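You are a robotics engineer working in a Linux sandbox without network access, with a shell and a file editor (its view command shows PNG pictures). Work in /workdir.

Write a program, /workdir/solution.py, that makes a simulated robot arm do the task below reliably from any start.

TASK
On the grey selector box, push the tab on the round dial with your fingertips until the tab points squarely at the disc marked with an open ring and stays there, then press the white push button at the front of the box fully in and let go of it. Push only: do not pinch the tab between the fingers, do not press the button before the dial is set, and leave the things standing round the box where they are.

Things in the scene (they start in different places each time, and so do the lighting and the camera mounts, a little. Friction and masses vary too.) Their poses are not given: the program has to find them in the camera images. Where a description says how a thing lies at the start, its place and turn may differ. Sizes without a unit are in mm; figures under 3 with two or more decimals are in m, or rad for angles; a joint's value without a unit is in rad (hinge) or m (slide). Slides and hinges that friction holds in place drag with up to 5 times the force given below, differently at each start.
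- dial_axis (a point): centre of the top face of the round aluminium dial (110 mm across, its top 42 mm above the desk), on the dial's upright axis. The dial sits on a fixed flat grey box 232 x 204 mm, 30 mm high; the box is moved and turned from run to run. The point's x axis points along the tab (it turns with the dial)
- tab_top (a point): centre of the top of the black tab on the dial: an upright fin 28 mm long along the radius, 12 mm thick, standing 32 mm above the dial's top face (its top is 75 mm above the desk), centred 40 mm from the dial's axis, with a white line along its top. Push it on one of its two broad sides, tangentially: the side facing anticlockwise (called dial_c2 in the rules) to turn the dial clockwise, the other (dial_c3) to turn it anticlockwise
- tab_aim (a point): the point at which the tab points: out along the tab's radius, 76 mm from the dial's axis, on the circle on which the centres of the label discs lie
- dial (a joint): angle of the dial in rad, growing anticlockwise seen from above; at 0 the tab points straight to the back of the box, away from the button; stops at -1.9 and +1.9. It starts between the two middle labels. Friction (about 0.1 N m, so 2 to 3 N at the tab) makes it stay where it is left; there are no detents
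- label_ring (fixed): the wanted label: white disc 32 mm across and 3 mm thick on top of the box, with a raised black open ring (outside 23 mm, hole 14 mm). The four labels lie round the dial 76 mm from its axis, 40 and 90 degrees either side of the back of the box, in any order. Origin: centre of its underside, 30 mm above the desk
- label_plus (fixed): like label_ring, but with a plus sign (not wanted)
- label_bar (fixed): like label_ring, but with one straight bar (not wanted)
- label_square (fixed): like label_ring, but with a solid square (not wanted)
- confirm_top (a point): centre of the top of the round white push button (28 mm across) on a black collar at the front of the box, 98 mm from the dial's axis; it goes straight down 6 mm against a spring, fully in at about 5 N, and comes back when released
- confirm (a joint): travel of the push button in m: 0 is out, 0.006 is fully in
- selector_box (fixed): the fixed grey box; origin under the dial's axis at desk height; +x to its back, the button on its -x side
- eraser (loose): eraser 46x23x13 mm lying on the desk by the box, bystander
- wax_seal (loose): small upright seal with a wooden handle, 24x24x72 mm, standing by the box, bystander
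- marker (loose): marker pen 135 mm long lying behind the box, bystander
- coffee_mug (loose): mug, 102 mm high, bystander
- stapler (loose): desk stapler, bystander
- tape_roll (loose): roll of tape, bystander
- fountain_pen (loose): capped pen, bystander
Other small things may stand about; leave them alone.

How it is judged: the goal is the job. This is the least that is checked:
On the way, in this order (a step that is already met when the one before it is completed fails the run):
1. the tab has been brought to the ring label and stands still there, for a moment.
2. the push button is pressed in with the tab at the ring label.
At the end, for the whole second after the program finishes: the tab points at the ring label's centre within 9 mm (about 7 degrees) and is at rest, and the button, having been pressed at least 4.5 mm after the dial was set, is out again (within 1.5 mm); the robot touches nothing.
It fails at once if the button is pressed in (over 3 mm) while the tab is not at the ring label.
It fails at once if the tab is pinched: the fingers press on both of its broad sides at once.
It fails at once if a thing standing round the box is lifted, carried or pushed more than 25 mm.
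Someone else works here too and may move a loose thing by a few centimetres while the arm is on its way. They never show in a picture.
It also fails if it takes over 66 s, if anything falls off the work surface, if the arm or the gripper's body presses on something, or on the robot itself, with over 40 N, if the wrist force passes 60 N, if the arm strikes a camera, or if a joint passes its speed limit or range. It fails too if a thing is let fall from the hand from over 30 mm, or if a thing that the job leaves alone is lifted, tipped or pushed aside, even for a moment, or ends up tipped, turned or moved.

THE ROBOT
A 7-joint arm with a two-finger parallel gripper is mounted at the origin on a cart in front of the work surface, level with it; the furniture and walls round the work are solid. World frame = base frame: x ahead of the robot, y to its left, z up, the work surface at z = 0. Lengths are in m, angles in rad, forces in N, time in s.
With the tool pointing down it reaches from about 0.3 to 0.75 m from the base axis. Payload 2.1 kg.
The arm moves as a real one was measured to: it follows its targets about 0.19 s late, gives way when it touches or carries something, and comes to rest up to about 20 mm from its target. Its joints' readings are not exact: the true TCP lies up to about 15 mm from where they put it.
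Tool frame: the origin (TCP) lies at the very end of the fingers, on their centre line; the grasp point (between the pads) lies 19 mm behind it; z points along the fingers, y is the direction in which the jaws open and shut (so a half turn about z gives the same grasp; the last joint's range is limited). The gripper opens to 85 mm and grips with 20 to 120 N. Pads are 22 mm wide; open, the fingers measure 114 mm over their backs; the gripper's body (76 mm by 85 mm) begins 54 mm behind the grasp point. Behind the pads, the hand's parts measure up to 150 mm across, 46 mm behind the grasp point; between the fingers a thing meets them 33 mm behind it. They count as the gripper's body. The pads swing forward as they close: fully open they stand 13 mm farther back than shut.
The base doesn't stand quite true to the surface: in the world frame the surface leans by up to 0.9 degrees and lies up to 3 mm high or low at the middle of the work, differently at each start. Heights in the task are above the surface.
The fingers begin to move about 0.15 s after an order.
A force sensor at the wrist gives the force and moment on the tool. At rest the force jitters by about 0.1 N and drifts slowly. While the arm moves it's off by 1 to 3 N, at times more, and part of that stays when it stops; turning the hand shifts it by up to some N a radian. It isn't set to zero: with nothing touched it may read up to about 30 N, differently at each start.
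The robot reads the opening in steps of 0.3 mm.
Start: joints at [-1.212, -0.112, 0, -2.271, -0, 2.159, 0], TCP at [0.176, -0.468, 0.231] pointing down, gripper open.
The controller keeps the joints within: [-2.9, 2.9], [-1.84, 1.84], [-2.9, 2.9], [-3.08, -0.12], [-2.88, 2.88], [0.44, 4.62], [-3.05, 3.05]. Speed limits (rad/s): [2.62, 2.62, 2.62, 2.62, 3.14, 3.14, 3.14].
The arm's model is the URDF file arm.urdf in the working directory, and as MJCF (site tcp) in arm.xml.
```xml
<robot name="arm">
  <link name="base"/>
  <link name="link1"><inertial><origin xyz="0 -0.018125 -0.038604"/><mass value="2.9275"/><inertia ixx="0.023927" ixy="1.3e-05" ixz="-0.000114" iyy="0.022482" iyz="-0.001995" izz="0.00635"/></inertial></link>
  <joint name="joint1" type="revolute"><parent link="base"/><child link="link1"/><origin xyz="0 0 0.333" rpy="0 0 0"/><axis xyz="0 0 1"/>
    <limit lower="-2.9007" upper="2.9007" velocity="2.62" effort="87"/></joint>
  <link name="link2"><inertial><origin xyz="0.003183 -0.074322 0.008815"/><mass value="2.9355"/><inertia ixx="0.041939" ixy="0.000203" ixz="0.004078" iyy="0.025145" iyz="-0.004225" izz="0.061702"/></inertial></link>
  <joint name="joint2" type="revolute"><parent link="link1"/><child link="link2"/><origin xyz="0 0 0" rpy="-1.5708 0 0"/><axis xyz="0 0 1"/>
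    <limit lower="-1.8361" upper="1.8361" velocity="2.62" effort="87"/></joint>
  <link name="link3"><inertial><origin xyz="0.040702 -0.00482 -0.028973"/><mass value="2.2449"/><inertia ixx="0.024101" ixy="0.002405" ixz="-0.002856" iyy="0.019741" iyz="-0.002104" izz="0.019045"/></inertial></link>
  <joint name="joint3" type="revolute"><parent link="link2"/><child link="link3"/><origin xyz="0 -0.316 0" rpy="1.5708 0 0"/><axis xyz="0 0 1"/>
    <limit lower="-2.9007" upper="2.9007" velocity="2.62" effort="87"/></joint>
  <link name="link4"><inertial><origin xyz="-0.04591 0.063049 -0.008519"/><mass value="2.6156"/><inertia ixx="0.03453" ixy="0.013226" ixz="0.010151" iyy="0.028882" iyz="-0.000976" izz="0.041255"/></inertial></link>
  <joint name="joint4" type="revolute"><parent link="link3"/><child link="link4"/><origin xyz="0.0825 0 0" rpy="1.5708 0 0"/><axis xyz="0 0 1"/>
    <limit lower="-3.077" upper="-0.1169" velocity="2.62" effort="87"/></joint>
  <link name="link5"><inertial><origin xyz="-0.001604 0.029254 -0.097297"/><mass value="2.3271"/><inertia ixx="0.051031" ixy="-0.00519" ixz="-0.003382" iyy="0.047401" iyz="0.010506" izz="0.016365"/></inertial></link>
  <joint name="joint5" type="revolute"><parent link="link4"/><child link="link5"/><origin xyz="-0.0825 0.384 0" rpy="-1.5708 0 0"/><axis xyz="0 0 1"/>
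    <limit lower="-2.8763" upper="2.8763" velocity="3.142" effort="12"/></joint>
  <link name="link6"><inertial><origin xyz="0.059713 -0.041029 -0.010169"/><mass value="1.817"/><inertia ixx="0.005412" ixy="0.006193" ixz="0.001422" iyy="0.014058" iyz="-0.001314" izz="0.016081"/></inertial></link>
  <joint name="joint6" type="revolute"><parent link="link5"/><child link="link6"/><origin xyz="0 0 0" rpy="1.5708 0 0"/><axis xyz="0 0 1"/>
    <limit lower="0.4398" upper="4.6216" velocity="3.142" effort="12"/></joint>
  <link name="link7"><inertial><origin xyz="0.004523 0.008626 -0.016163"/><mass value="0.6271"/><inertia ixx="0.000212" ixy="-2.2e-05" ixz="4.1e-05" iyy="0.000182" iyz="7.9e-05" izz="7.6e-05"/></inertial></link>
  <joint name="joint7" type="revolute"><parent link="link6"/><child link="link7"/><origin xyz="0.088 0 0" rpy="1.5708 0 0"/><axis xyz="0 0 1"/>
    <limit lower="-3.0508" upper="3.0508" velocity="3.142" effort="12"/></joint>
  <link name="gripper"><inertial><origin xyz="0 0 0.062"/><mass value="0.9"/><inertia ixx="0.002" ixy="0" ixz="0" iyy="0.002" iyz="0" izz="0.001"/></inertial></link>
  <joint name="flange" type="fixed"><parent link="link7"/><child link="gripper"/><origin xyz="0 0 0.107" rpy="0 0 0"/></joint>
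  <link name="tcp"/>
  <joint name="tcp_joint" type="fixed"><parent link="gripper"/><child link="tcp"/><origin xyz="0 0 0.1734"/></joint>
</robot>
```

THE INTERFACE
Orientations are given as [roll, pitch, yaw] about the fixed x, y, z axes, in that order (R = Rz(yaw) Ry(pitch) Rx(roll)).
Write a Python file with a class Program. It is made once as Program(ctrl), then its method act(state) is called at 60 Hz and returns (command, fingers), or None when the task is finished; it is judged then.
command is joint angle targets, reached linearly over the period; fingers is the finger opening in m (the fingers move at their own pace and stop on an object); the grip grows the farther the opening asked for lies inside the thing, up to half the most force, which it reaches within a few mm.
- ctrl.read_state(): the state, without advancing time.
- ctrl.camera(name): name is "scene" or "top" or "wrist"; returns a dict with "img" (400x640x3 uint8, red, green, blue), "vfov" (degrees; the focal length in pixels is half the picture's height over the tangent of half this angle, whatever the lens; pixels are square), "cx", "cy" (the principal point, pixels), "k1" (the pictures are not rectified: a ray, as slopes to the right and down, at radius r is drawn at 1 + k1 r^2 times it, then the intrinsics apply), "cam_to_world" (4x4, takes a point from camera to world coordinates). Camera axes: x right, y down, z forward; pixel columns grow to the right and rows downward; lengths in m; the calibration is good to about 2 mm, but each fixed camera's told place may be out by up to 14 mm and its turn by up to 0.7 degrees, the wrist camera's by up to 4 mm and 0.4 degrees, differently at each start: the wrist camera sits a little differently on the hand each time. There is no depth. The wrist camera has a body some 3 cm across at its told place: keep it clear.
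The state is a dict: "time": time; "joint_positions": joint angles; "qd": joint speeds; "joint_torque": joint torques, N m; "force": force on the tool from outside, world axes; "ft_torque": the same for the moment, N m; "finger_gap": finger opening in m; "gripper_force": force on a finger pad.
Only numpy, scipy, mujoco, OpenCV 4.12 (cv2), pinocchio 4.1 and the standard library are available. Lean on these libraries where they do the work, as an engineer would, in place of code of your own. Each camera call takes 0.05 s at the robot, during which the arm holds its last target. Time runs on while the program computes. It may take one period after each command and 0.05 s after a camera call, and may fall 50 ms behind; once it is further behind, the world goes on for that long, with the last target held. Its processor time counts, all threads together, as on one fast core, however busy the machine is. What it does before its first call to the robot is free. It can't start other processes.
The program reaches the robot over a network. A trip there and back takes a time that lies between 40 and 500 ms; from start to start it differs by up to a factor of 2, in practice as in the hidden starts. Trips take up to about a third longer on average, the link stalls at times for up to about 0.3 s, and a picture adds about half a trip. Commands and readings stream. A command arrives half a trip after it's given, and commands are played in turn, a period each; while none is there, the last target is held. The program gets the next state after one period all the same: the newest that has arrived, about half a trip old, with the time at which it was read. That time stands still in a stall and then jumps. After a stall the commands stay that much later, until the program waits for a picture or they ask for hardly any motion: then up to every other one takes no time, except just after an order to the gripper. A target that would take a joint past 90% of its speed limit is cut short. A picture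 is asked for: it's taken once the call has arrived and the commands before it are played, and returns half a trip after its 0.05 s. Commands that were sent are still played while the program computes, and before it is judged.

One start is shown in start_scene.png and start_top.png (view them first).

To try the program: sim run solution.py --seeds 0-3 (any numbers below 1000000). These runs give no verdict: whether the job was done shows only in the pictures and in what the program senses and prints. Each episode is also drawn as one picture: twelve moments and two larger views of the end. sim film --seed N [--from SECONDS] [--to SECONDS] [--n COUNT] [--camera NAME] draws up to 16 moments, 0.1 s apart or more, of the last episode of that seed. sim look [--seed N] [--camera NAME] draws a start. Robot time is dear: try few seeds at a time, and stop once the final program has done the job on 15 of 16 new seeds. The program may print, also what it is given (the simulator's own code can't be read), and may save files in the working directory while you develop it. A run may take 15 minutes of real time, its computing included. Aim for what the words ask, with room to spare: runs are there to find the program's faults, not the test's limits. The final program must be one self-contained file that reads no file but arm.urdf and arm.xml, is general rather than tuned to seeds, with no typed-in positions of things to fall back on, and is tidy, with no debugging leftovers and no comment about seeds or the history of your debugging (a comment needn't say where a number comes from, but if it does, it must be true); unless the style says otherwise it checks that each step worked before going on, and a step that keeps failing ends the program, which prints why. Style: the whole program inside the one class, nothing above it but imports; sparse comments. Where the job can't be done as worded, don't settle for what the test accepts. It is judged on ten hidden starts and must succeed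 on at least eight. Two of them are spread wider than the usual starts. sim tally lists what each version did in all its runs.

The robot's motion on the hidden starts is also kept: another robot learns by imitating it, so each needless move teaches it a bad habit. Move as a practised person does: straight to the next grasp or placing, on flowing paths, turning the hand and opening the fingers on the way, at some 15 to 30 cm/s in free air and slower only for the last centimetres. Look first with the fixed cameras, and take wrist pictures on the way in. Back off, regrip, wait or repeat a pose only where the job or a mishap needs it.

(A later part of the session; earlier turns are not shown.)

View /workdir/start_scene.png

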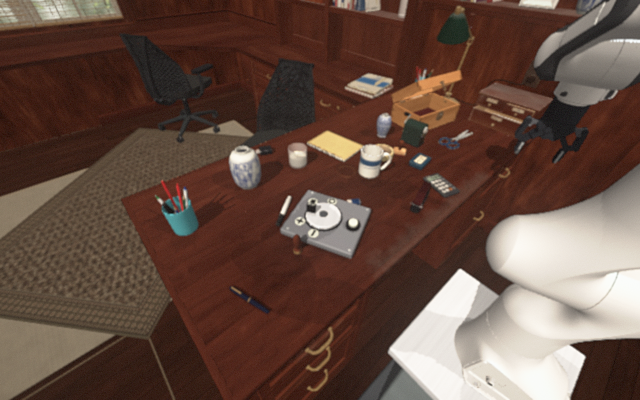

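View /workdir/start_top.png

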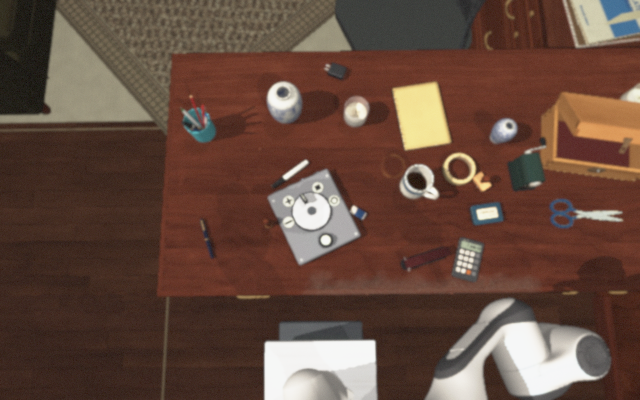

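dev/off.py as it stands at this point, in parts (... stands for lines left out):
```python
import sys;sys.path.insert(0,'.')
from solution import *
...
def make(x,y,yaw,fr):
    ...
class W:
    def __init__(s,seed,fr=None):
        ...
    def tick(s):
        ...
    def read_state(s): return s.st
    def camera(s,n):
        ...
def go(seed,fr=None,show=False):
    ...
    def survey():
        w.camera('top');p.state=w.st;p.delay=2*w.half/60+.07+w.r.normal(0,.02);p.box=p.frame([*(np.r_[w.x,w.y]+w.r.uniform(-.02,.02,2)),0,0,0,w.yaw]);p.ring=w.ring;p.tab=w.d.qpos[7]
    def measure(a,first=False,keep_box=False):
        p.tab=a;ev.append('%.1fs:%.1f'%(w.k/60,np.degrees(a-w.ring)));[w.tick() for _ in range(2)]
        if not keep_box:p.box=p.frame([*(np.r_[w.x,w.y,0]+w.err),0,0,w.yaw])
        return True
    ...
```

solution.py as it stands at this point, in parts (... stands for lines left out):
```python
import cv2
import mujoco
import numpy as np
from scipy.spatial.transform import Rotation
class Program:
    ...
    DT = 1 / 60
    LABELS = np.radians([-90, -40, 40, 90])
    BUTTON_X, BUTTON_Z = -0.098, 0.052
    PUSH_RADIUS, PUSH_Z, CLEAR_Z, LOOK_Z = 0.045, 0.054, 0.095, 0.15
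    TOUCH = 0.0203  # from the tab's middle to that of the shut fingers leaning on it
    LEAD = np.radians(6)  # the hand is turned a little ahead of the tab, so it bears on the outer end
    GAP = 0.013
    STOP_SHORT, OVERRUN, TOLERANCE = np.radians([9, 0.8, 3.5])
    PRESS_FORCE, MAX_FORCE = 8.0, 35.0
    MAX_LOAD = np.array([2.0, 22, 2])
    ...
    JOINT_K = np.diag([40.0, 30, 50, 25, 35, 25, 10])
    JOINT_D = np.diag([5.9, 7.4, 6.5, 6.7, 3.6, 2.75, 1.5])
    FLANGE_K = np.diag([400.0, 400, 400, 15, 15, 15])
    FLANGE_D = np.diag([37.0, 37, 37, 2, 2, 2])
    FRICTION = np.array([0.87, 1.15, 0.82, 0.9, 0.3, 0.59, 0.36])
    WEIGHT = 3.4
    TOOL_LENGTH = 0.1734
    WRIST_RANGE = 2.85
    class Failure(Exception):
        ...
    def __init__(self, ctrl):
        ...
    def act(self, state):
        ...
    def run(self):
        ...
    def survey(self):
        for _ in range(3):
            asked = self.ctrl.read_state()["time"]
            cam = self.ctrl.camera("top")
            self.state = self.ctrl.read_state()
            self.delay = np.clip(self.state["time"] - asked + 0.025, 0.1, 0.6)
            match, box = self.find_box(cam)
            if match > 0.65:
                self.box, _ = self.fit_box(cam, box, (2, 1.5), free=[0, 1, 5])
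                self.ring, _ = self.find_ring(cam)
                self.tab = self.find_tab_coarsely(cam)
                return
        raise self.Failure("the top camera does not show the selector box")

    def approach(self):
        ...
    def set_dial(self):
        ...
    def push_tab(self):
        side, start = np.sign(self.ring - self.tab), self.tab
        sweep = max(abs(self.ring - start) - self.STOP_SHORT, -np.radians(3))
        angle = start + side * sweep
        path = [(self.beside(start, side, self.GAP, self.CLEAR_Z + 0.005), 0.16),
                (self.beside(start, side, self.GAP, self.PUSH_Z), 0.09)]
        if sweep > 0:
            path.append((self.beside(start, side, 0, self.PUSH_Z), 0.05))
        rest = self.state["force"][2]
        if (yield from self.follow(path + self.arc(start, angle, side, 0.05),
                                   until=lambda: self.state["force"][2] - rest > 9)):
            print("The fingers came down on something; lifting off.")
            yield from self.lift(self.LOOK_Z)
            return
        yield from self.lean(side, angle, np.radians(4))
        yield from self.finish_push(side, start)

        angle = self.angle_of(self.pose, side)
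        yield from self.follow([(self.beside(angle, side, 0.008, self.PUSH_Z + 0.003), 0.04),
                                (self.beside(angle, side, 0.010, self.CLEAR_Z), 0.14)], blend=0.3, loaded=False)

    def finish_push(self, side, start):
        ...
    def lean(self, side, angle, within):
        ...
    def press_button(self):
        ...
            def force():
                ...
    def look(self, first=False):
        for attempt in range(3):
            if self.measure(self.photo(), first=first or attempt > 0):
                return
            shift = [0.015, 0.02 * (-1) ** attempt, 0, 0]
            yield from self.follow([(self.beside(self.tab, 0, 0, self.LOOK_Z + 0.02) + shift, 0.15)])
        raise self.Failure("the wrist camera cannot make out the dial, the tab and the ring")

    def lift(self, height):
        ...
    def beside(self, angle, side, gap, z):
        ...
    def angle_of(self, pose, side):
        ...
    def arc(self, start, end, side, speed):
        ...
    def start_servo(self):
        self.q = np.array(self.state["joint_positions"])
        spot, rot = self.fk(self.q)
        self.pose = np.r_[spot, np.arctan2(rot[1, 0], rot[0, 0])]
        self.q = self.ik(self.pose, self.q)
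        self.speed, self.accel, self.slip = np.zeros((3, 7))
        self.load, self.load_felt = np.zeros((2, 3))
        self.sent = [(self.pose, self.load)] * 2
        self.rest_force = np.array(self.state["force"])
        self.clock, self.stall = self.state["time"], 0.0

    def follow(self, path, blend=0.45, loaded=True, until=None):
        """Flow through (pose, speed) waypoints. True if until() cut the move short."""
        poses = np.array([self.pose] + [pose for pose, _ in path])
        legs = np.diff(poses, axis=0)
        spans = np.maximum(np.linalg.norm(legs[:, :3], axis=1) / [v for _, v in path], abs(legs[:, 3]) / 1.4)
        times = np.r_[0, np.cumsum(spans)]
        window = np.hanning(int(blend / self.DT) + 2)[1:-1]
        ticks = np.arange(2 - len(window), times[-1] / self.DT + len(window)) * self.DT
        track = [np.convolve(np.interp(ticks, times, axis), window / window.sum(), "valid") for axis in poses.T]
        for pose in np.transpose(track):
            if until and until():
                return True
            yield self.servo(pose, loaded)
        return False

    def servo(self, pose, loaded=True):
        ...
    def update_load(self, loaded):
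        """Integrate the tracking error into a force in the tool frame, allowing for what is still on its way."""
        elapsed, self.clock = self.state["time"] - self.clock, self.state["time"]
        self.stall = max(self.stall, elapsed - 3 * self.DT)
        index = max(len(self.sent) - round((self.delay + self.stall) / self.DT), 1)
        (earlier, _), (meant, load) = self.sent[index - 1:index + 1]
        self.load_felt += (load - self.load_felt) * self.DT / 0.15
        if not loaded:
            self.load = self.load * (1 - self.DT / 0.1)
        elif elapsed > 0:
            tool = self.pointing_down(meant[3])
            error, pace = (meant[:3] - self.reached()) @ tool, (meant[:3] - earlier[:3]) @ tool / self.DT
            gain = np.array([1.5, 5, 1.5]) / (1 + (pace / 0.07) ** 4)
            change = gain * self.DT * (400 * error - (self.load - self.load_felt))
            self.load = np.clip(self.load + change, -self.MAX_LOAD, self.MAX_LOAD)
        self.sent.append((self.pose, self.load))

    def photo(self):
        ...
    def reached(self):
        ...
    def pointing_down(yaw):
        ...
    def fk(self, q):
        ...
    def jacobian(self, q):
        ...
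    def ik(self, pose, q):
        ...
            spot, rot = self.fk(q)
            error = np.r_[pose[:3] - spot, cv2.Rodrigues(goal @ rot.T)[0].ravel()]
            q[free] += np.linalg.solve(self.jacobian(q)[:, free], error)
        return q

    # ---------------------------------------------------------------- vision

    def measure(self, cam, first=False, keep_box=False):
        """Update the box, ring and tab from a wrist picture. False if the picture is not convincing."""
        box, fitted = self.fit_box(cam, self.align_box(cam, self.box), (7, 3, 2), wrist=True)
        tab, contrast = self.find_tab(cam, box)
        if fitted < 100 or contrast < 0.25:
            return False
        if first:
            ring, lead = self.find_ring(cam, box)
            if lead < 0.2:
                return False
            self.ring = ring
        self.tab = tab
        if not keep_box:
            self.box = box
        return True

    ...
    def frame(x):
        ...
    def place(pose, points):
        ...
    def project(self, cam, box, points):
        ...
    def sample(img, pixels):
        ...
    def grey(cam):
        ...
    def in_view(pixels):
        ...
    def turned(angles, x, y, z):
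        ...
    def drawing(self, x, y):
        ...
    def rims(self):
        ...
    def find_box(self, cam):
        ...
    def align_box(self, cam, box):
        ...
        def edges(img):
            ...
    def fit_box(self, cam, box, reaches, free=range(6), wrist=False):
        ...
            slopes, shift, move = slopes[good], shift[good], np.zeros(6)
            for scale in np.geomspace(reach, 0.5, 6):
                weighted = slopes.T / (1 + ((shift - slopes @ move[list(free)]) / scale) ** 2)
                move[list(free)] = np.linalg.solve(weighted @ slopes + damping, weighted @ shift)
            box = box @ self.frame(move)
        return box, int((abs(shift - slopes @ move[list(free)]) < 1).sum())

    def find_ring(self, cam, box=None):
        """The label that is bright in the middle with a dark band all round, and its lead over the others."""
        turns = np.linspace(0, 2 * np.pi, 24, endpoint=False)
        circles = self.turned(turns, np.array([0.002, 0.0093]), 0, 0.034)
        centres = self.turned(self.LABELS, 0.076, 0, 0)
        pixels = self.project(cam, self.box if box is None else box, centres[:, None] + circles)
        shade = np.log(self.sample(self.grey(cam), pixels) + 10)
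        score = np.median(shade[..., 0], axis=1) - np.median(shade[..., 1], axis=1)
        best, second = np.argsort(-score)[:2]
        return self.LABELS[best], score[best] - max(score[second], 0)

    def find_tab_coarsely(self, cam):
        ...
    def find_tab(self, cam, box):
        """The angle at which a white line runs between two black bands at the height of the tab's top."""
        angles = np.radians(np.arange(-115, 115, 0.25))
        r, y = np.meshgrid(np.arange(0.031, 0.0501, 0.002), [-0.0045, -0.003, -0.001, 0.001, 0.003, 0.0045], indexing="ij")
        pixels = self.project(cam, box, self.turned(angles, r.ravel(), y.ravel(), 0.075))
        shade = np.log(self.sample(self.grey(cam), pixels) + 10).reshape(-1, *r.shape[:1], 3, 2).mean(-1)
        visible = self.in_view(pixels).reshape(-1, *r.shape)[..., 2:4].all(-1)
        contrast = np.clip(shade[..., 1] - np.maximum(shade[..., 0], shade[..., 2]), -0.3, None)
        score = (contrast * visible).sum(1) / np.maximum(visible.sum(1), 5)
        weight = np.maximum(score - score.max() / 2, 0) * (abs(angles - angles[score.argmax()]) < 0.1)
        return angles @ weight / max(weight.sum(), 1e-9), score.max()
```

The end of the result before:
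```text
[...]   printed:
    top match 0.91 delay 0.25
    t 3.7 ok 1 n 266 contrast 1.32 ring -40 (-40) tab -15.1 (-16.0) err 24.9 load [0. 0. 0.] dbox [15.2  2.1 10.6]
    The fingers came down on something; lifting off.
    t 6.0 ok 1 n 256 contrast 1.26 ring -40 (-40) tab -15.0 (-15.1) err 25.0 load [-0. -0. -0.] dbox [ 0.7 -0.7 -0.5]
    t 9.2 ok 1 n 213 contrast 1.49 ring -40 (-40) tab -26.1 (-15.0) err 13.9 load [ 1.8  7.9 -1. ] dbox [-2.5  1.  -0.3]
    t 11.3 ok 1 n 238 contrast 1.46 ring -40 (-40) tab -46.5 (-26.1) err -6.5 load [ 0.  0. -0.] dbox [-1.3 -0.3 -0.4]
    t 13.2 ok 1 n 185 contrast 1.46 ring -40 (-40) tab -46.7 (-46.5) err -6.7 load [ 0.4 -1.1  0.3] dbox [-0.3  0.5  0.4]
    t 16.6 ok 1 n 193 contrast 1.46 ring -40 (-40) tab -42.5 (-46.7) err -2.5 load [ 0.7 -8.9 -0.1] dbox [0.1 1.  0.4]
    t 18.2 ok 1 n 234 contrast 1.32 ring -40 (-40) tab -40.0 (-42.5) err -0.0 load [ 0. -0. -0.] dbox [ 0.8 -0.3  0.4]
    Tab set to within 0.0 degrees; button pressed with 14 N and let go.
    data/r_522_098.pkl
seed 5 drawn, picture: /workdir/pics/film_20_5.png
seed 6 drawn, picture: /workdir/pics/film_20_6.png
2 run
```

```bash
cd /workdir; python3 - <<'E'
s=open('solution.py').read()
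s=s.replace('''            if self.measure(self.photo(), first=first or attempt > 0):
                return
''','''            cam = self.photo()
            self.rest_force = np.array(self.state["force"])
            if self.measure(cam, with_ring=first or attempt > 0):
                return
''')
s=s.replace('''        self.rest_force = np.array(self.state["force"])
        self.clock''','''        self.clock''')
s=s.replace("def measure(self, cam, first=False, keep_box=False)","def measure(self, cam, with_ring=False, keep_box=False)").replace("        if first:\n","        if with_ring:\n")
s=s.replace("self.find_ring(cam)\n","self.find_ring(cam, self.box)\n").replace("def find_ring(self, cam, box=None)","def find_ring(self, cam, box)").replace("self.box if box is None else box","box")
s=s.replace('''        rest = self.state["force"][2]
        if (yield''','''        if (yield''').replace('self.state["force"][2] - rest > 9','self.state["force"][2] - self.rest_force[2] > 9')
s=s.replace("reshape(-1, *r.shape[:1], 3, 2)","reshape(-1, len(r), 3, 2)")
s=s.replace('''True if until() cut the move short."""''','''True if until() cut the move short.

        With loaded=False the hand lets go of whatever load it had built up.
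        """''')
open('solution.py','w').write(s)
E
sed -i 's/first=False,keep/with_ring=False,keep/' dev/off.py; python3 dev/off.py | tail -1; sed -n 1,300p solution.py; awk 'length>125' solution.py
```

```text
[12.89, 1.44, 3.0] [14.2  3.3  3. ]
import cv2
import mujoco
import numpy as np
from scipy.spatial.transform import Rotation


class Program:
    """Turns the dial to the ring label with the back of the shut fingers, then presses the button.

    Hand poses are (x, y, z, yaw) with the tool pointing down. The box frame has its origin on the
    desk under the dial's axis and +x to the back of the box.
    """

    DT = 1 / 60
    LABELS = np.radians([-90, -40, 40, 90])
    BUTTON_X, BUTTON_Z = -0.098, 0.052
    PUSH_RADIUS, PUSH_Z, CLEAR_Z, LOOK_Z = 0.045, 0.054, 0.095, 0.15
    TOUCH = 0.0203  # from the tab's middle to that of the shut fingers leaning on it
    LEAD = np.radians(6)  # the hand is turned a little ahead of the tab, so it bears on the outer end
    GAP = 0.013
    STOP_SHORT, OVERRUN, TOLERANCE = np.radians([9, 0.8, 3.5])
    PRESS_FORCE, MAX_FORCE = 8.0, 35.0
    MAX_LOAD = np.array([2.0, 22, 2])

    # The arm's impedance, friction and uncompensated weight, fitted to its logged motion.
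    JOINT_K = np.diag([40.0, 30, 50, 25, 35, 25, 10])
    JOINT_D = np.diag([5.9, 7.4, 6.5, 6.7, 3.6, 2.75, 1.5])
    FLANGE_K = np.diag([400.0, 400, 400, 15, 15, 15])
    FLANGE_D = np.diag([37.0, 37, 37, 2, 2, 2])
    FRICTION = np.array([0.87, 1.15, 0.82, 0.9, 0.3, 0.59, 0.36])
    WEIGHT = 3.4
    TOOL_LENGTH = 0.1734
    WRIST_RANGE = 2.85

    class Failure(Exception):
        pass

    def __init__(self, ctrl):
        cv2.setNumThreads(1)
        self.ctrl = ctrl
        self.model = mujoco.MjModel.from_xml_path("arm.xml")
        self.data = mujoco.MjData(self.model)
        self.rim_points, self.rim_normals = self.rims()
        self.steps = self.run()

    def act(self, state):
        self.state = state
        try:
            return next(self.steps), 0.0
        except StopIteration:
            return None
        except self.Failure as why:
            print("Stopped:", why)
            return None

    # ---------------------------------------------------------------- the job

    def run(self):
        self.survey()
        self.start_servo()
        yield from self.approach()
        try:
            yield from self.set_dial()
            yield from self.press_button()
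        except self.Failure:
            yield from self.lift(self.LOOK_Z)
            raise

    def survey(self):
        for _ in range(3):
            asked = self.ctrl.read_state()["time"]
            cam = self.ctrl.camera("top")
            self.state = self.ctrl.read_state()
            self.delay = np.clip(self.state["time"] - asked + 0.025, 0.1, 0.6)
            match, box = self.find_box(cam)
            if match > 0.65:
                self.box, _ = self.fit_box(cam, box, (2, 1.5), free=[0, 1, 5])
                self.ring, _ = self.find_ring(cam, self.box)
                self.tab = self.find_tab_coarsely(cam)
                return
        raise self.Failure("the top camera does not show the selector box")

    def approach(self):
        end = self.beside(self.tab, np.sign(self.ring - self.tab), self.GAP, self.LOOK_Z)
        bend = end + [0, 0, 0.05, 0]
        way = self.pose[:2] - end[:2]
        bend[:2] += 0.06 * way / np.linalg.norm(way)
        yield from self.follow([(bend, 0.29), (end, 0.2)], blend=0.6, loaded=False)

    def set_dial(self):
        yield from self.look(first=True)
        for _ in range(4):
            if abs(self.ring - self.tab) < self.TOLERANCE:
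                return
            yield from self.push_tab()
            yield from self.look()
        if abs(self.ring - self.tab) >= self.TOLERANCE:
            raise self.Failure("the tab is still %.1f degrees off the ring" % np.degrees(self.ring - self.tab))

    def push_tab(self):
        side, start = np.sign(self.ring - self.tab), self.tab
        sweep = max(abs(self.ring - start) - self.STOP_SHORT, -np.radians(3))
        angle = start + side * sweep
        path = [(self.beside(start, side, self.GAP, self.CLEAR_Z + 0.005), 0.16),
                (self.beside(start, side, self.GAP, self.PUSH_Z), 0.09)]
        if sweep > 0:
            path.append((self.beside(start, side, 0, self.PUSH_Z), 0.05))
        if (yield from self.follow(path + self.arc(start, angle, side, 0.05),
                                   until=lambda: self.state["force"][2] - self.rest_force[2] > 9)):
            print("The fingers came down on something; lifting off.")
            yield from self.lift(self.LOOK_Z)
            return
        yield from self.lean(side, angle, np.radians(4))
        yield from self.finish_push(side, start)

        angle = self.angle_of(self.pose, side)
        yield from self.follow([(self.beside(angle, side, 0.008, self.PUSH_Z + 0.003), 0.04),
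                                (self.beside(angle, side, 0.010, self.CLEAR_Z), 0.14)], blend=0.3, loaded=False)

    def finish_push(self, side, start):
        """Measure the last degrees in a picture, the fingers still leaning on the tab, and push them."""
        for _ in range(5):
            if not self.measure(self.photo(), keep_box=True):
                return
            left = side * (self.ring - self.tab) - self.OVERRUN
            if left < np.radians(0.5):
                return
            goal = self.angle_of(self.reached(), side) + side * left
            nearly = goal - side * min(left / 2, np.radians(3))
            path = self.arc(self.angle_of(self.pose, side), nearly, side, 0.025) + self.arc(nearly, goal, side, 0.01)
            yield from self.follow(path, blend=0.25)
            yield from self.lean(side, goal, np.radians(1.2))
            if side * (self.tab - start) > np.radians(2):  # the fingers were already on the tab in that picture
                return

    def lean(self, side, angle, within):
        """Let the load build up until the hand has come round to the angle, for four seconds at most."""
        for _ in range(240):
            if side * (angle - self.angle_of(self.reached(), side)) < within:
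                return
            yield self.servo(self.pose)

    def press_button(self):
        for _ in range(3):
            top = np.r_[self.place(self.box, np.array([self.BUTTON_X, 0, self.BUTTON_Z])), self.pose[3]]
            up = np.array([0, 0, 1, 0])
            path = [(top + 0.042 * up, 0.2), (top + 0.014 * up, 0.11), (top - 0.04 * up, 0.04)]
            free = [self.state["force"][2]]

            def force():
                if self.reached()[2] > top[2] + 0.01:
                    free.append(self.state["force"][2])
                return self.state["force"][2] - np.median(free[-20:])

            yield from self.follow(path, until=lambda: force() > self.PRESS_FORCE)
            for _ in range(8):
                yield self.servo(self.pose)
            pressed, depth = force(), top[2] - self.reached()[2]
            yield from self.lift(self.CLEAR_Z)
            if pressed > self.PRESS_FORCE - 1 and -0.005 < depth < 0.012:
                print("Tab set to within %.1f degrees; button pressed with %.0f N and let go."
                      % (abs(np.degrees(self.ring - self.tab)), pressed))
                return
            print("The press felt wrong (%.0f N, %.0f mm deep); looking again." % (pressed, 1000 * depth))
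            yield from self.follow([(self.beside(self.tab, 0, 0, self.LOOK_Z), 0.2)])
            yield from self.set_dial()
        raise self.Failure("the button would not go in")

    def look(self, first=False):
        for attempt in range(3):
            cam = self.photo()
            self.rest_force = np.array(self.state["force"])
            if self.measure(cam, with_ring=first or attempt > 0):
                return
            shift = [0.015, 0.02 * (-1) ** attempt, 0, 0]
            yield from self.follow([(self.beside(self.tab, 0, 0, self.LOOK_Z + 0.02) + shift, 0.15)])
        raise self.Failure("the wrist camera cannot make out the dial, the tab and the ring")

    def lift(self, height):
        up = self.pose.copy()
        up[2] = max(up[2], self.box[2, 3] + height)
        yield from self.follow([(up, 0.16)], blend=0.3, loaded=False)

    # ---------------------------------------------------------------- poses round the dial

    def beside(self, angle, side, gap, z):
        """The hand's pose for pushing a tab at this angle anticlockwise (side 1) or clockwise (-1)."""
        turned = self.box @ self.frame([0, 0, 0, 0, 0, angle])
        spot = self.place(turned, np.array([self.PUSH_RADIUS, -side * (self.TOUCH + gap), z]))
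        yaw = np.arctan2(self.box[1, 0], self.box[0, 0]) + angle + side * self.LEAD
        bearing = np.arctan2(spot[1], spot[0])
        return np.r_[spot, np.clip(yaw, bearing - self.WRIST_RANGE, bearing + self.WRIST_RANGE)]

    def angle_of(self, pose, side):
        x, y, _ = (pose[:3] - self.box[:3, 3]) @ self.box[:3, :3]
        return np.arctan2(y, x) + side * np.arctan2(self.TOUCH, self.PUSH_RADIUS)

    def arc(self, start, end, side, speed):
        angles = np.linspace(start, end, 2 + int(abs(end - start) / 0.06))[1:]
        return [(self.beside(a, side, 0, self.PUSH_Z), speed) for a in angles]

    # ---------------------------------------------------------------- motion

    def start_servo(self):
        self.q = np.array(self.state["joint_positions"])
        spot, rot = self.fk(self.q)
        self.pose = np.r_[spot, np.arctan2(rot[1, 0], rot[0, 0])]
        self.q = self.ik(self.pose, self.q)
        self.speed, self.accel, self.slip = np.zeros((3, 7))
        self.load, self.load_felt = np.zeros((2, 3))
        self.sent = [(self.pose, self.load)] * 2
        self.clock, self.stall = self.state["time"], 0.0

    def follow(self, path, blend=0.45, loaded=True, until=None):
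        """Flow through (pose, speed) waypoints. True if until() cut the move short.

        With loaded=False the hand lets go of whatever load it had built up.
        """
        poses = np.array([self.pose] + [pose for pose, _ in path])
        legs = np.diff(poses, axis=0)
        spans = np.maximum(np.linalg.norm(legs[:, :3], axis=1) / [v for _, v in path], abs(legs[:, 3]) / 1.4)
        times = np.r_[0, np.cumsum(spans)]
        window = np.hanning(int(blend / self.DT) + 2)[1:-1]
        ticks = np.arange(2 - len(window), times[-1] / self.DT + len(window)) * self.DT
        track = [np.convolve(np.interp(ticks, times, axis), window / window.sum(), "valid") for axis in poses.T]
        for pose in np.transpose(track):
            if until and until():
                return True
            yield self.servo(pose, loaded)
        return False

    def servo(self, pose, loaded=True):
        """Joint targets that make the soft arm follow the pose despite its friction and load."""
        if loaded and np.linalg.norm(self.state["force"] - self.rest_force) > self.MAX_FORCE:
            raise self.Failure("something blocks the hand")
        q = self.ik(pose, self.q)
        speed = (q - self.q) / self.DT
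        self.accel += ((speed - self.speed) / self.DT - self.accel) * 0.3
        self.slip += (np.sign(speed) - self.slip) * np.minimum(abs(speed) * self.DT / 0.001, 0.25)
        self.pose, self.q, self.speed = pose, q, speed
        self.update_load(loaded)

        jac = self.jacobian(q)
        flange = jac.copy()
        flange[:3] += np.cross(jac[3:].T, [0, 0, self.TOOL_LENGTH]).T
        torque = np.zeros(7)
        mujoco.mj_makeM(self.model, self.data)
        mujoco.mj_mulM(self.model, self.data, torque, self.accel)
        torque += (self.JOINT_D + flange.T @ self.FLANGE_D @ flange) @ speed + self.FRICTION * self.slip
        torque += jac[:3].T @ (self.pointing_down(pose[3]) @ self.load + [0, 0, self.WEIGHT])
        return q + np.linalg.solve(self.JOINT_K + flange.T @ self.FLANGE_K @ flange, torque)

    def update_load(self, loaded):
        """Integrate the tracking error into a force in the tool frame, allowing for what is still on its way."""
        elapsed, self.clock = self.state["time"] - self.clock, self.state["time"]
        self.stall = max(self.stall, elapsed - 3 * self.DT)
        index = max(len(self.sent) - round((self.delay + self.stall) / self.DT), 1)
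        (earlier, _), (meant, load) = self.sent[index - 1:index + 1]
        self.load_felt += (load - self.load_felt) * self.DT / 0.15
        if not loaded:
            self.load = self.load * (1 - self.DT / 0.1)
        elif elapsed > 0:
            tool = self.pointing_down(meant[3])
            error, pace = (meant[:3] - self.reached()) @ tool, (meant[:3] - earlier[:3]) @ tool / self.DT
            gain = np.array([1.5, 5, 1.5]) / (1 + (pace / 0.07) ** 4)
            change = gain * self.DT * (400 * error - (self.load - self.load_felt))
            self.load = np.clip(self.load + change, -self.MAX_LOAD, self.MAX_LOAD)
        self.sent.append((self.pose, self.load))

    def photo(self):
        cam = self.ctrl.camera("wrist")
        self.sent += self.sent[-1:] * round((self.delay + self.stall) / self.DT)
        self.load_felt = self.load.copy()
        asked, self.state = self.state["time"], self.ctrl.read_state()
        self.delay = np.clip(self.state["time"] - asked - 0.03, 0.1, self.delay)
        self.clock, self.stall = np.inf, 0.0  # the wait for a picture is no stall of the link
        return cam

    def reached(self):
        return self.fk(self.state["joint_positions"])[0]

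    @staticmethod
    def pointing_down(yaw):
        c, s = np.cos(yaw), np.sin(yaw)
        return np.array([[c, s, 0], [s, -c, 0], [0, 0, -1]])

    def fk(self, q):
        self.data.qpos[:] = q
        mujoco.mj_kinematics(self.model, self.data)
        return self.data.site_xpos[0].copy(), self.data.site_xmat[0].reshape(3, 3).copy()

    def jacobian(self, q):
        self.fk(q)
        mujoco.mj_comPos(self.model, self.data)
        jac = np.zeros((6, 7))
        mujoco.mj_jacSite(self.model, self.data, jac[:3], jac[3:], 0)
        return jac

    def ik(self, pose, q):
        goal, q, free = self.pointing_down(pose[3]), q.copy(), [0, 1, 3, 4, 5, 6]
```

```bash
cd /workdir; sim run solution.py --seeds 100-107
```

```text
seed 100: ran (12.64 s)
  peaks (forces smoothed over 0.04 s; joint_speed as a share of its limit): {'wrist_N': 18.78, 'joint_speed': 0.33}
  printed:
    Tab set to within 1.7 degrees; button pressed with 14 N and let go.
seed 101: ran (13.22 s)
  peaks (forces smoothed over 0.04 s; joint_speed as a share of its limit): {'wrist_N': 19.5, 'joint_speed': 0.34}
  printed:
    Tab set to within 0.7 degrees; button pressed with 14 N and let go.
seed 102: ran (12.73 s)
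  peaks (forces smoothed over 0.04 s; joint_speed as a share of its limit): {'wrist_N': 15.17, 'joint_speed': 0.35}
  printed:
    Tab set to within 1.7 degrees; button pressed with 13 N and let go.
seed 103: ran (13.17 s)
  peaks (forces smoothed over 0.04 s; joint_speed as a share of its limit): {'wrist_N': 16.98, 'joint_speed': 0.33}
  printed:
    Tab set to within 1.1 degrees; button pressed with 12 N and let go.
seed 104: ran (13.21 s)
  peaks (forces smoothed over 0.04 s; joint_speed as a share of its limit): {'wrist_N': 15.21, 'joint_speed': 0.32}
  printed:
    Tab set to within 0.1 degrees; button pressed with 12 N and let go.
seed 105: ran (13.47 s)
  peaks (forces smoothed over 0.04 s; joint_speed as a share of its limit): {'wrist_N': 16.96, 'joint_speed': 0.33}
  printed:
    Tab set to within 2.5 degrees; button pressed with 12 N and let go.
seed 106: ran (13.12 s)
  peaks (forces smoothed over 0.04 s; joint_speed as a share of its limit): {'wrist_N': 15.35, 'joint_speed': 0.33}
  printed:
    Tab set to within 2.3 degrees; button pressed with 12 N and let go.
seed 107: ran (12.43 s)
  peaks (forces smoothed over 0.04 s; joint_speed as a share of its limit): {'wrist_N': 16.04, 'joint_speed': 0.35}
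  printed:
    Tab set to within 0.4 degrees; button pressed with 13 N and let go.
seed 100 drawn, picture: /workdir/pics/film_28_100.png
seed 101 drawn, picture: /workdir/pics/film_28_101.png
seed 102 drawn, picture: /workdir/pics/film_28_102.png
seed 103 drawn, picture: /workdir/pics/film_28_103.png
seed 104 drawn, picture: /workdir/pics/film_28_104.png
seed 105 drawn, picture: /workdir/pics/film_28_105.png
seed 106 drawn, picture: /workdir/pics/film_28_106.png
seed 107 drawn, picture: /workdir/pics/film_28_107.png
8 run
```

```bash
cd /workdir; sim run solution.py --seeds 108-115; sim tally solution.py; python3 - <<'E'
import cv2,glob,numpy as np
fs=sorted(glob.glob('pics/film_*_1[01][0-9].png'),key=lambda f:f[-7:])
I=[cv2.imread(f) for f in fs]
W=[cv2.resize(i[675:,:600],(480,360),interpolation=cv2.INTER_AREA) for i in I]
cv2.imwrite('pics/a.png',np.vstack([np.hstack(W[k:k+4]) for k in range(0,16,4)]))
E
```

View /workdir/pics/a.png

```text
seed 108: ran (11.47 s)
  peaks (forces smoothed over 0.04 s; joint_speed as a share of its limit): {'wrist_N': 14.79, 'joint_speed': 0.4}
  printed:
    Tab set to within 3.0 degrees; button pressed with 12 N and let go.
seed 109: ran (13.14 s)
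  peaks (forces smoothed over 0.04 s; joint_speed as a share of its limit): {'wrist_N': 19.06, 'joint_speed': 0.32}
  printed:
    Tab set to within 0.1 degrees; button pressed with 13 N and let go.
seed 110: ran (13.88 s)
  peaks (forces smoothed over 0.04 s; joint_speed as a share of its limit): {'wrist_N': 16.34, 'joint_speed': 0.33}
  printed:
    Tab set to within 0.7 degrees; button pressed with 13 N and let go.
seed 111: ran (12.68 s)
  peaks (forces smoothed over 0.04 s; joint_speed as a share of its limit): {'wrist_N': 16.62, 'joint_speed': 0.34}
  printed:
    Tab set to within 1.6 degrees; button pressed with 13 N and let go.
seed 112: ran (13.48 s)
  peaks (forces smoothed over 0.04 s; joint_speed as a share of its limit): {'wrist_N': 14.92, 'joint_speed': 0.34}
  printed:
    Tab set to within 1.3 degrees; button pressed with 12 N and let go.
seed 113: ran (12.75 s)
  peaks (forces smoothed over 0.04 s; joint_speed as a share of its limit): {'wrist_N': 15.15, 'joint_speed': 0.33}
  printed:
    Tab set to within 1.6 degrees; button pressed with 12 N and let go.
seed 114: ran (13.42 s)
  peaks (forces smoothed over 0.04 s; joint_speed as a share of its limit): {'wrist_N': 15.96, 'joint_speed': 0.38}
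  printed:
    Tab set to within 3.1 degrees; button pressed with 12 N and let go.
seed 115: ran (13.09 s)
  peaks (forces smoothed over 0.04 s; joint_speed as a share of its limit): {'wrist_N': 16.51, 'joint_speed': 0.34}
  printed:
    Tab set to within 1.1 degrees; button pressed with 13 N and let go.
seed 108 drawn, picture: /workdir/pics/film_36_108.png
seed 109 drawn, picture: /workdir/pics/film_36_109.png
seed 110 drawn, picture: /workdir/pics/film_36_110.png
seed 111 drawn, picture: /workdir/pics/film_36_111.png
seed 112 drawn, picture: /workdir/pics/film_36_112.png
seed 113 drawn, picture: /workdir/pics/film_36_113.png
seed 114 drawn, picture: /workdir/pics/film_36_114.png
seed 115 drawn, picture: /workdir/pics/film_36_115.png
8 run
version 1, dev/grab.py: 8 runs, on seeds 0-7; peak wrist force 0 N, highest fall 0 mm, largest shift of a thing to be left alone 0 mm
version 2, dev/ex.py: 2 runs, on seeds 0-1; peak wrist force 1 N, highest fall 0 mm, largest shift of a thing to be left alone 0 mm
version 3, dev/dbg.py: 2 runs, on seeds 0-1; peak wrist force 12 N, highest fall 0 mm, largest shift of a thing to be left alone 0 mm
version 4, dev/dbg.py: 6 runs, on seeds 2-7; peak wrist force 18 N, highest fall 0 mm, largest shift of a thing to be left alone 0 mm
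version 5, dev/flt.py: 2 runs, on seeds 5-6; peak wrist force 22 N, highest fall 0 mm, largest shift of a thing to be left alone 0 mm
version 6, solution.py as it stands: 16 runs, on seeds 100-115; peak wrist force 20 N, highest fall 0 mm, largest shift of a thing to be left alone 0 mm
```

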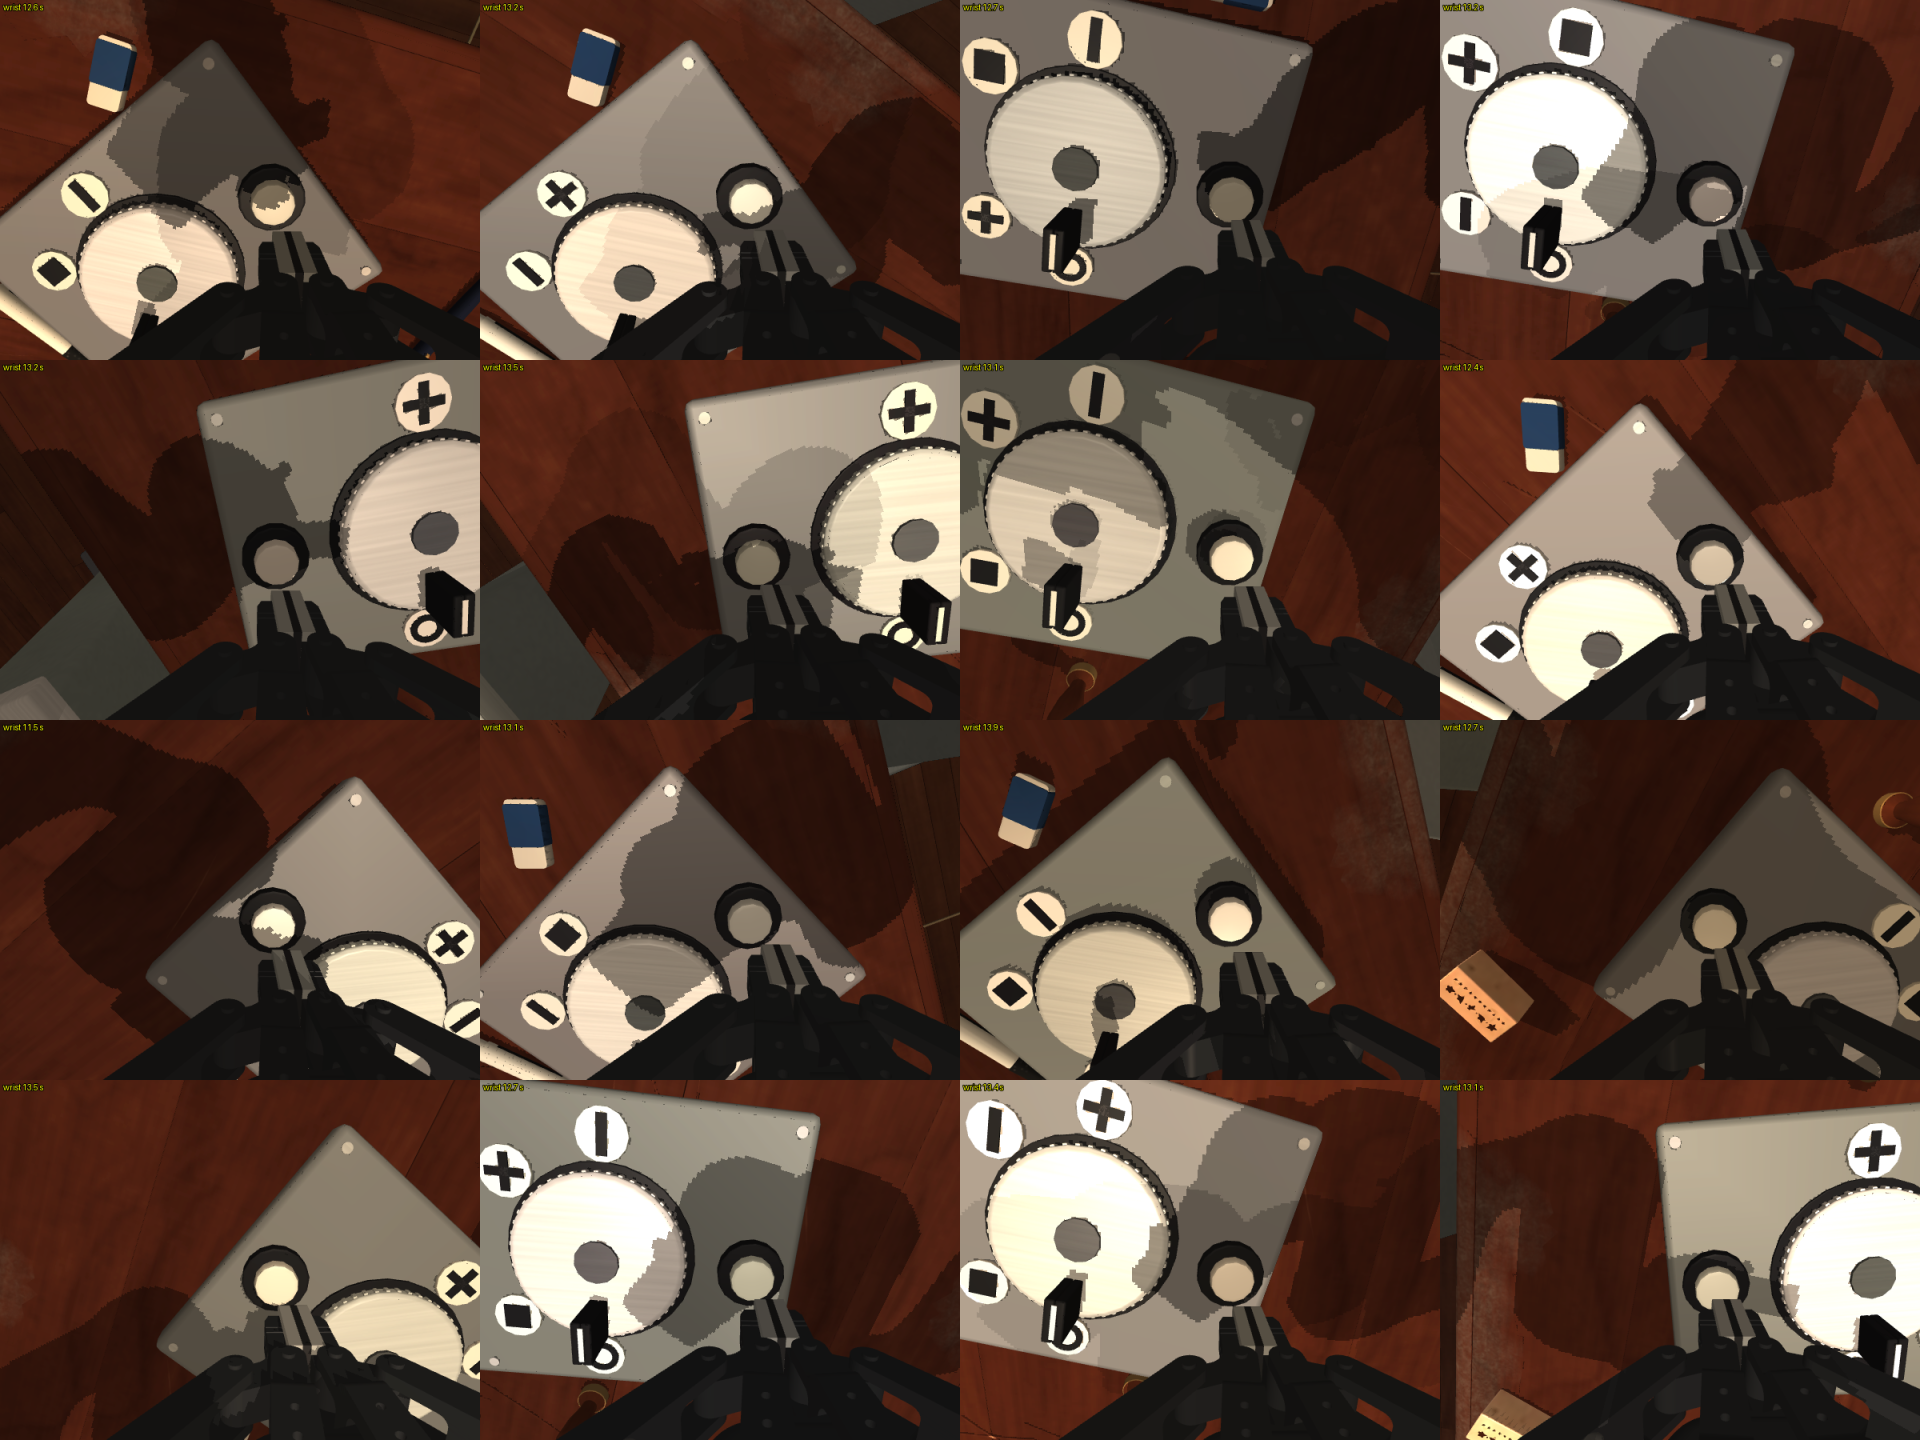

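```bash
cd /workdir; rm -f pics/part_*; for p in 100:12.64 101:13.22 107:12.43 108:11.47 109:13.14 110:13.88 111:12.68 112:13.48 115:13.09; do s=${p%:*}; t=$(python3 -c "print(round(${p#*:}-4.1,1))"); sim film --seed $s --from $t --to $(python3 -c "print($t+.3)") --n 2 --camera wrist; done; python3 - <<'E'
import cv2,glob,numpy as np
I=[cv2.imread(f) for f in sorted(glob.glob('pics/part_*.png'),key=lambda f:f[-7:])];print([i.shape for i in I])
I=[cv2.resize(i[:,:i.shape[0]*4//3],(560,420)) for i in I]
cv2.imwrite('pics/a.png',np.vstack([np.hstack(I[k:k+3]) for k in (0,3,6)]))
E
sim film --seed 115 --from 7 --to 13.1 --n 16 --camera wrist | tee /tmp/o; cp $(awk '{print $2}' /tmp/o) pics/b.png
```

View /workdir/pics/a.png

View /workdir/pics/b.png

```text
picture: /workdir/pics/part_0_100.png
picture: /workdir/pics/part_1_101.png
picture: /workdir/pics/part_2_107.png
picture: /workdir/pics/part_3_108.png
picture: /workdir/pics/part_4_109.png
picture: /workdir/pics/part_5_110.png
picture: /workdir/pics/part_6_111.png
picture: /workdir/pics/part_7_112.png
picture: /workdir/pics/part_8_115.png
[(450, 1200, 3), (450, 1200, 3), (450, 1200, 3), (450, 1200, 3), (450, 1200, 3), (450, 1200, 3), (450, 1200, 3), (450, 1200, 3), (450, 1200, 3)]
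picture: /workdir/pics/part_9_115.png
```

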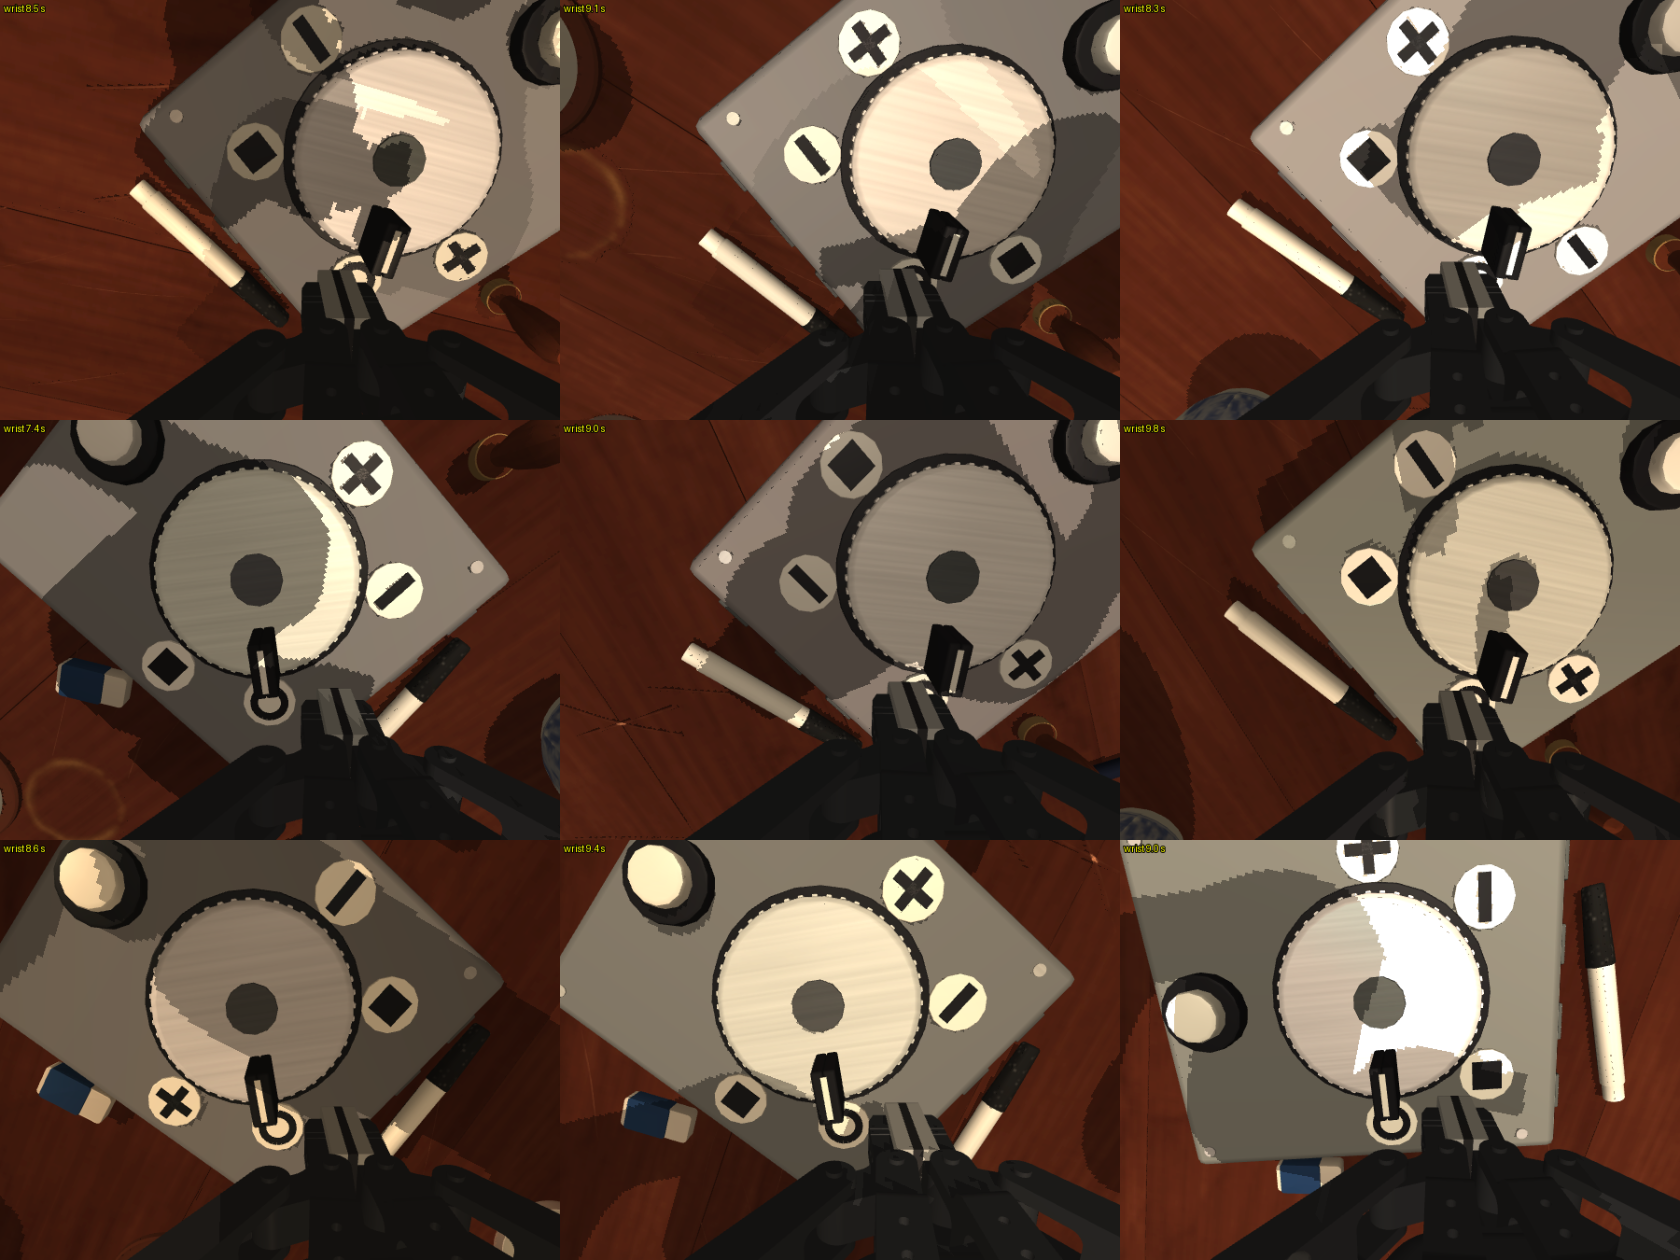

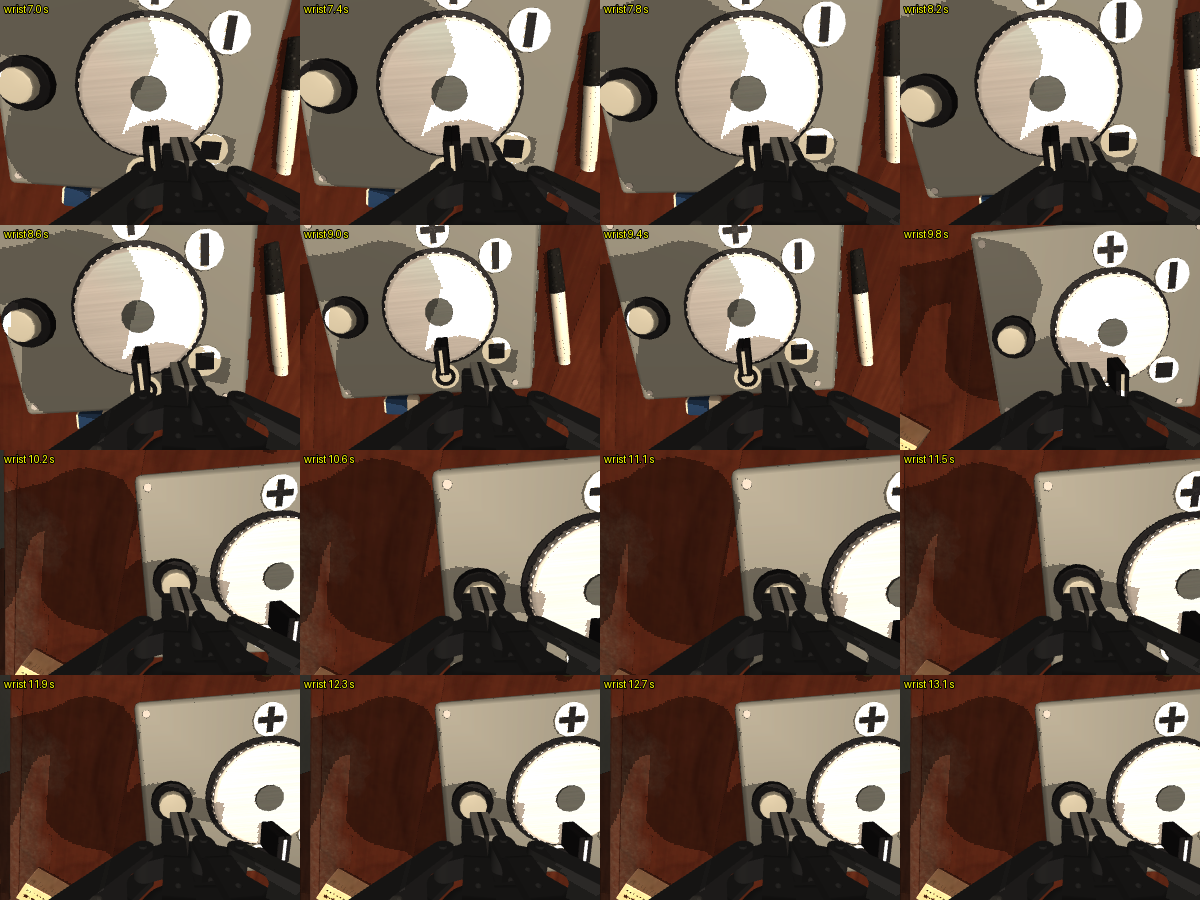

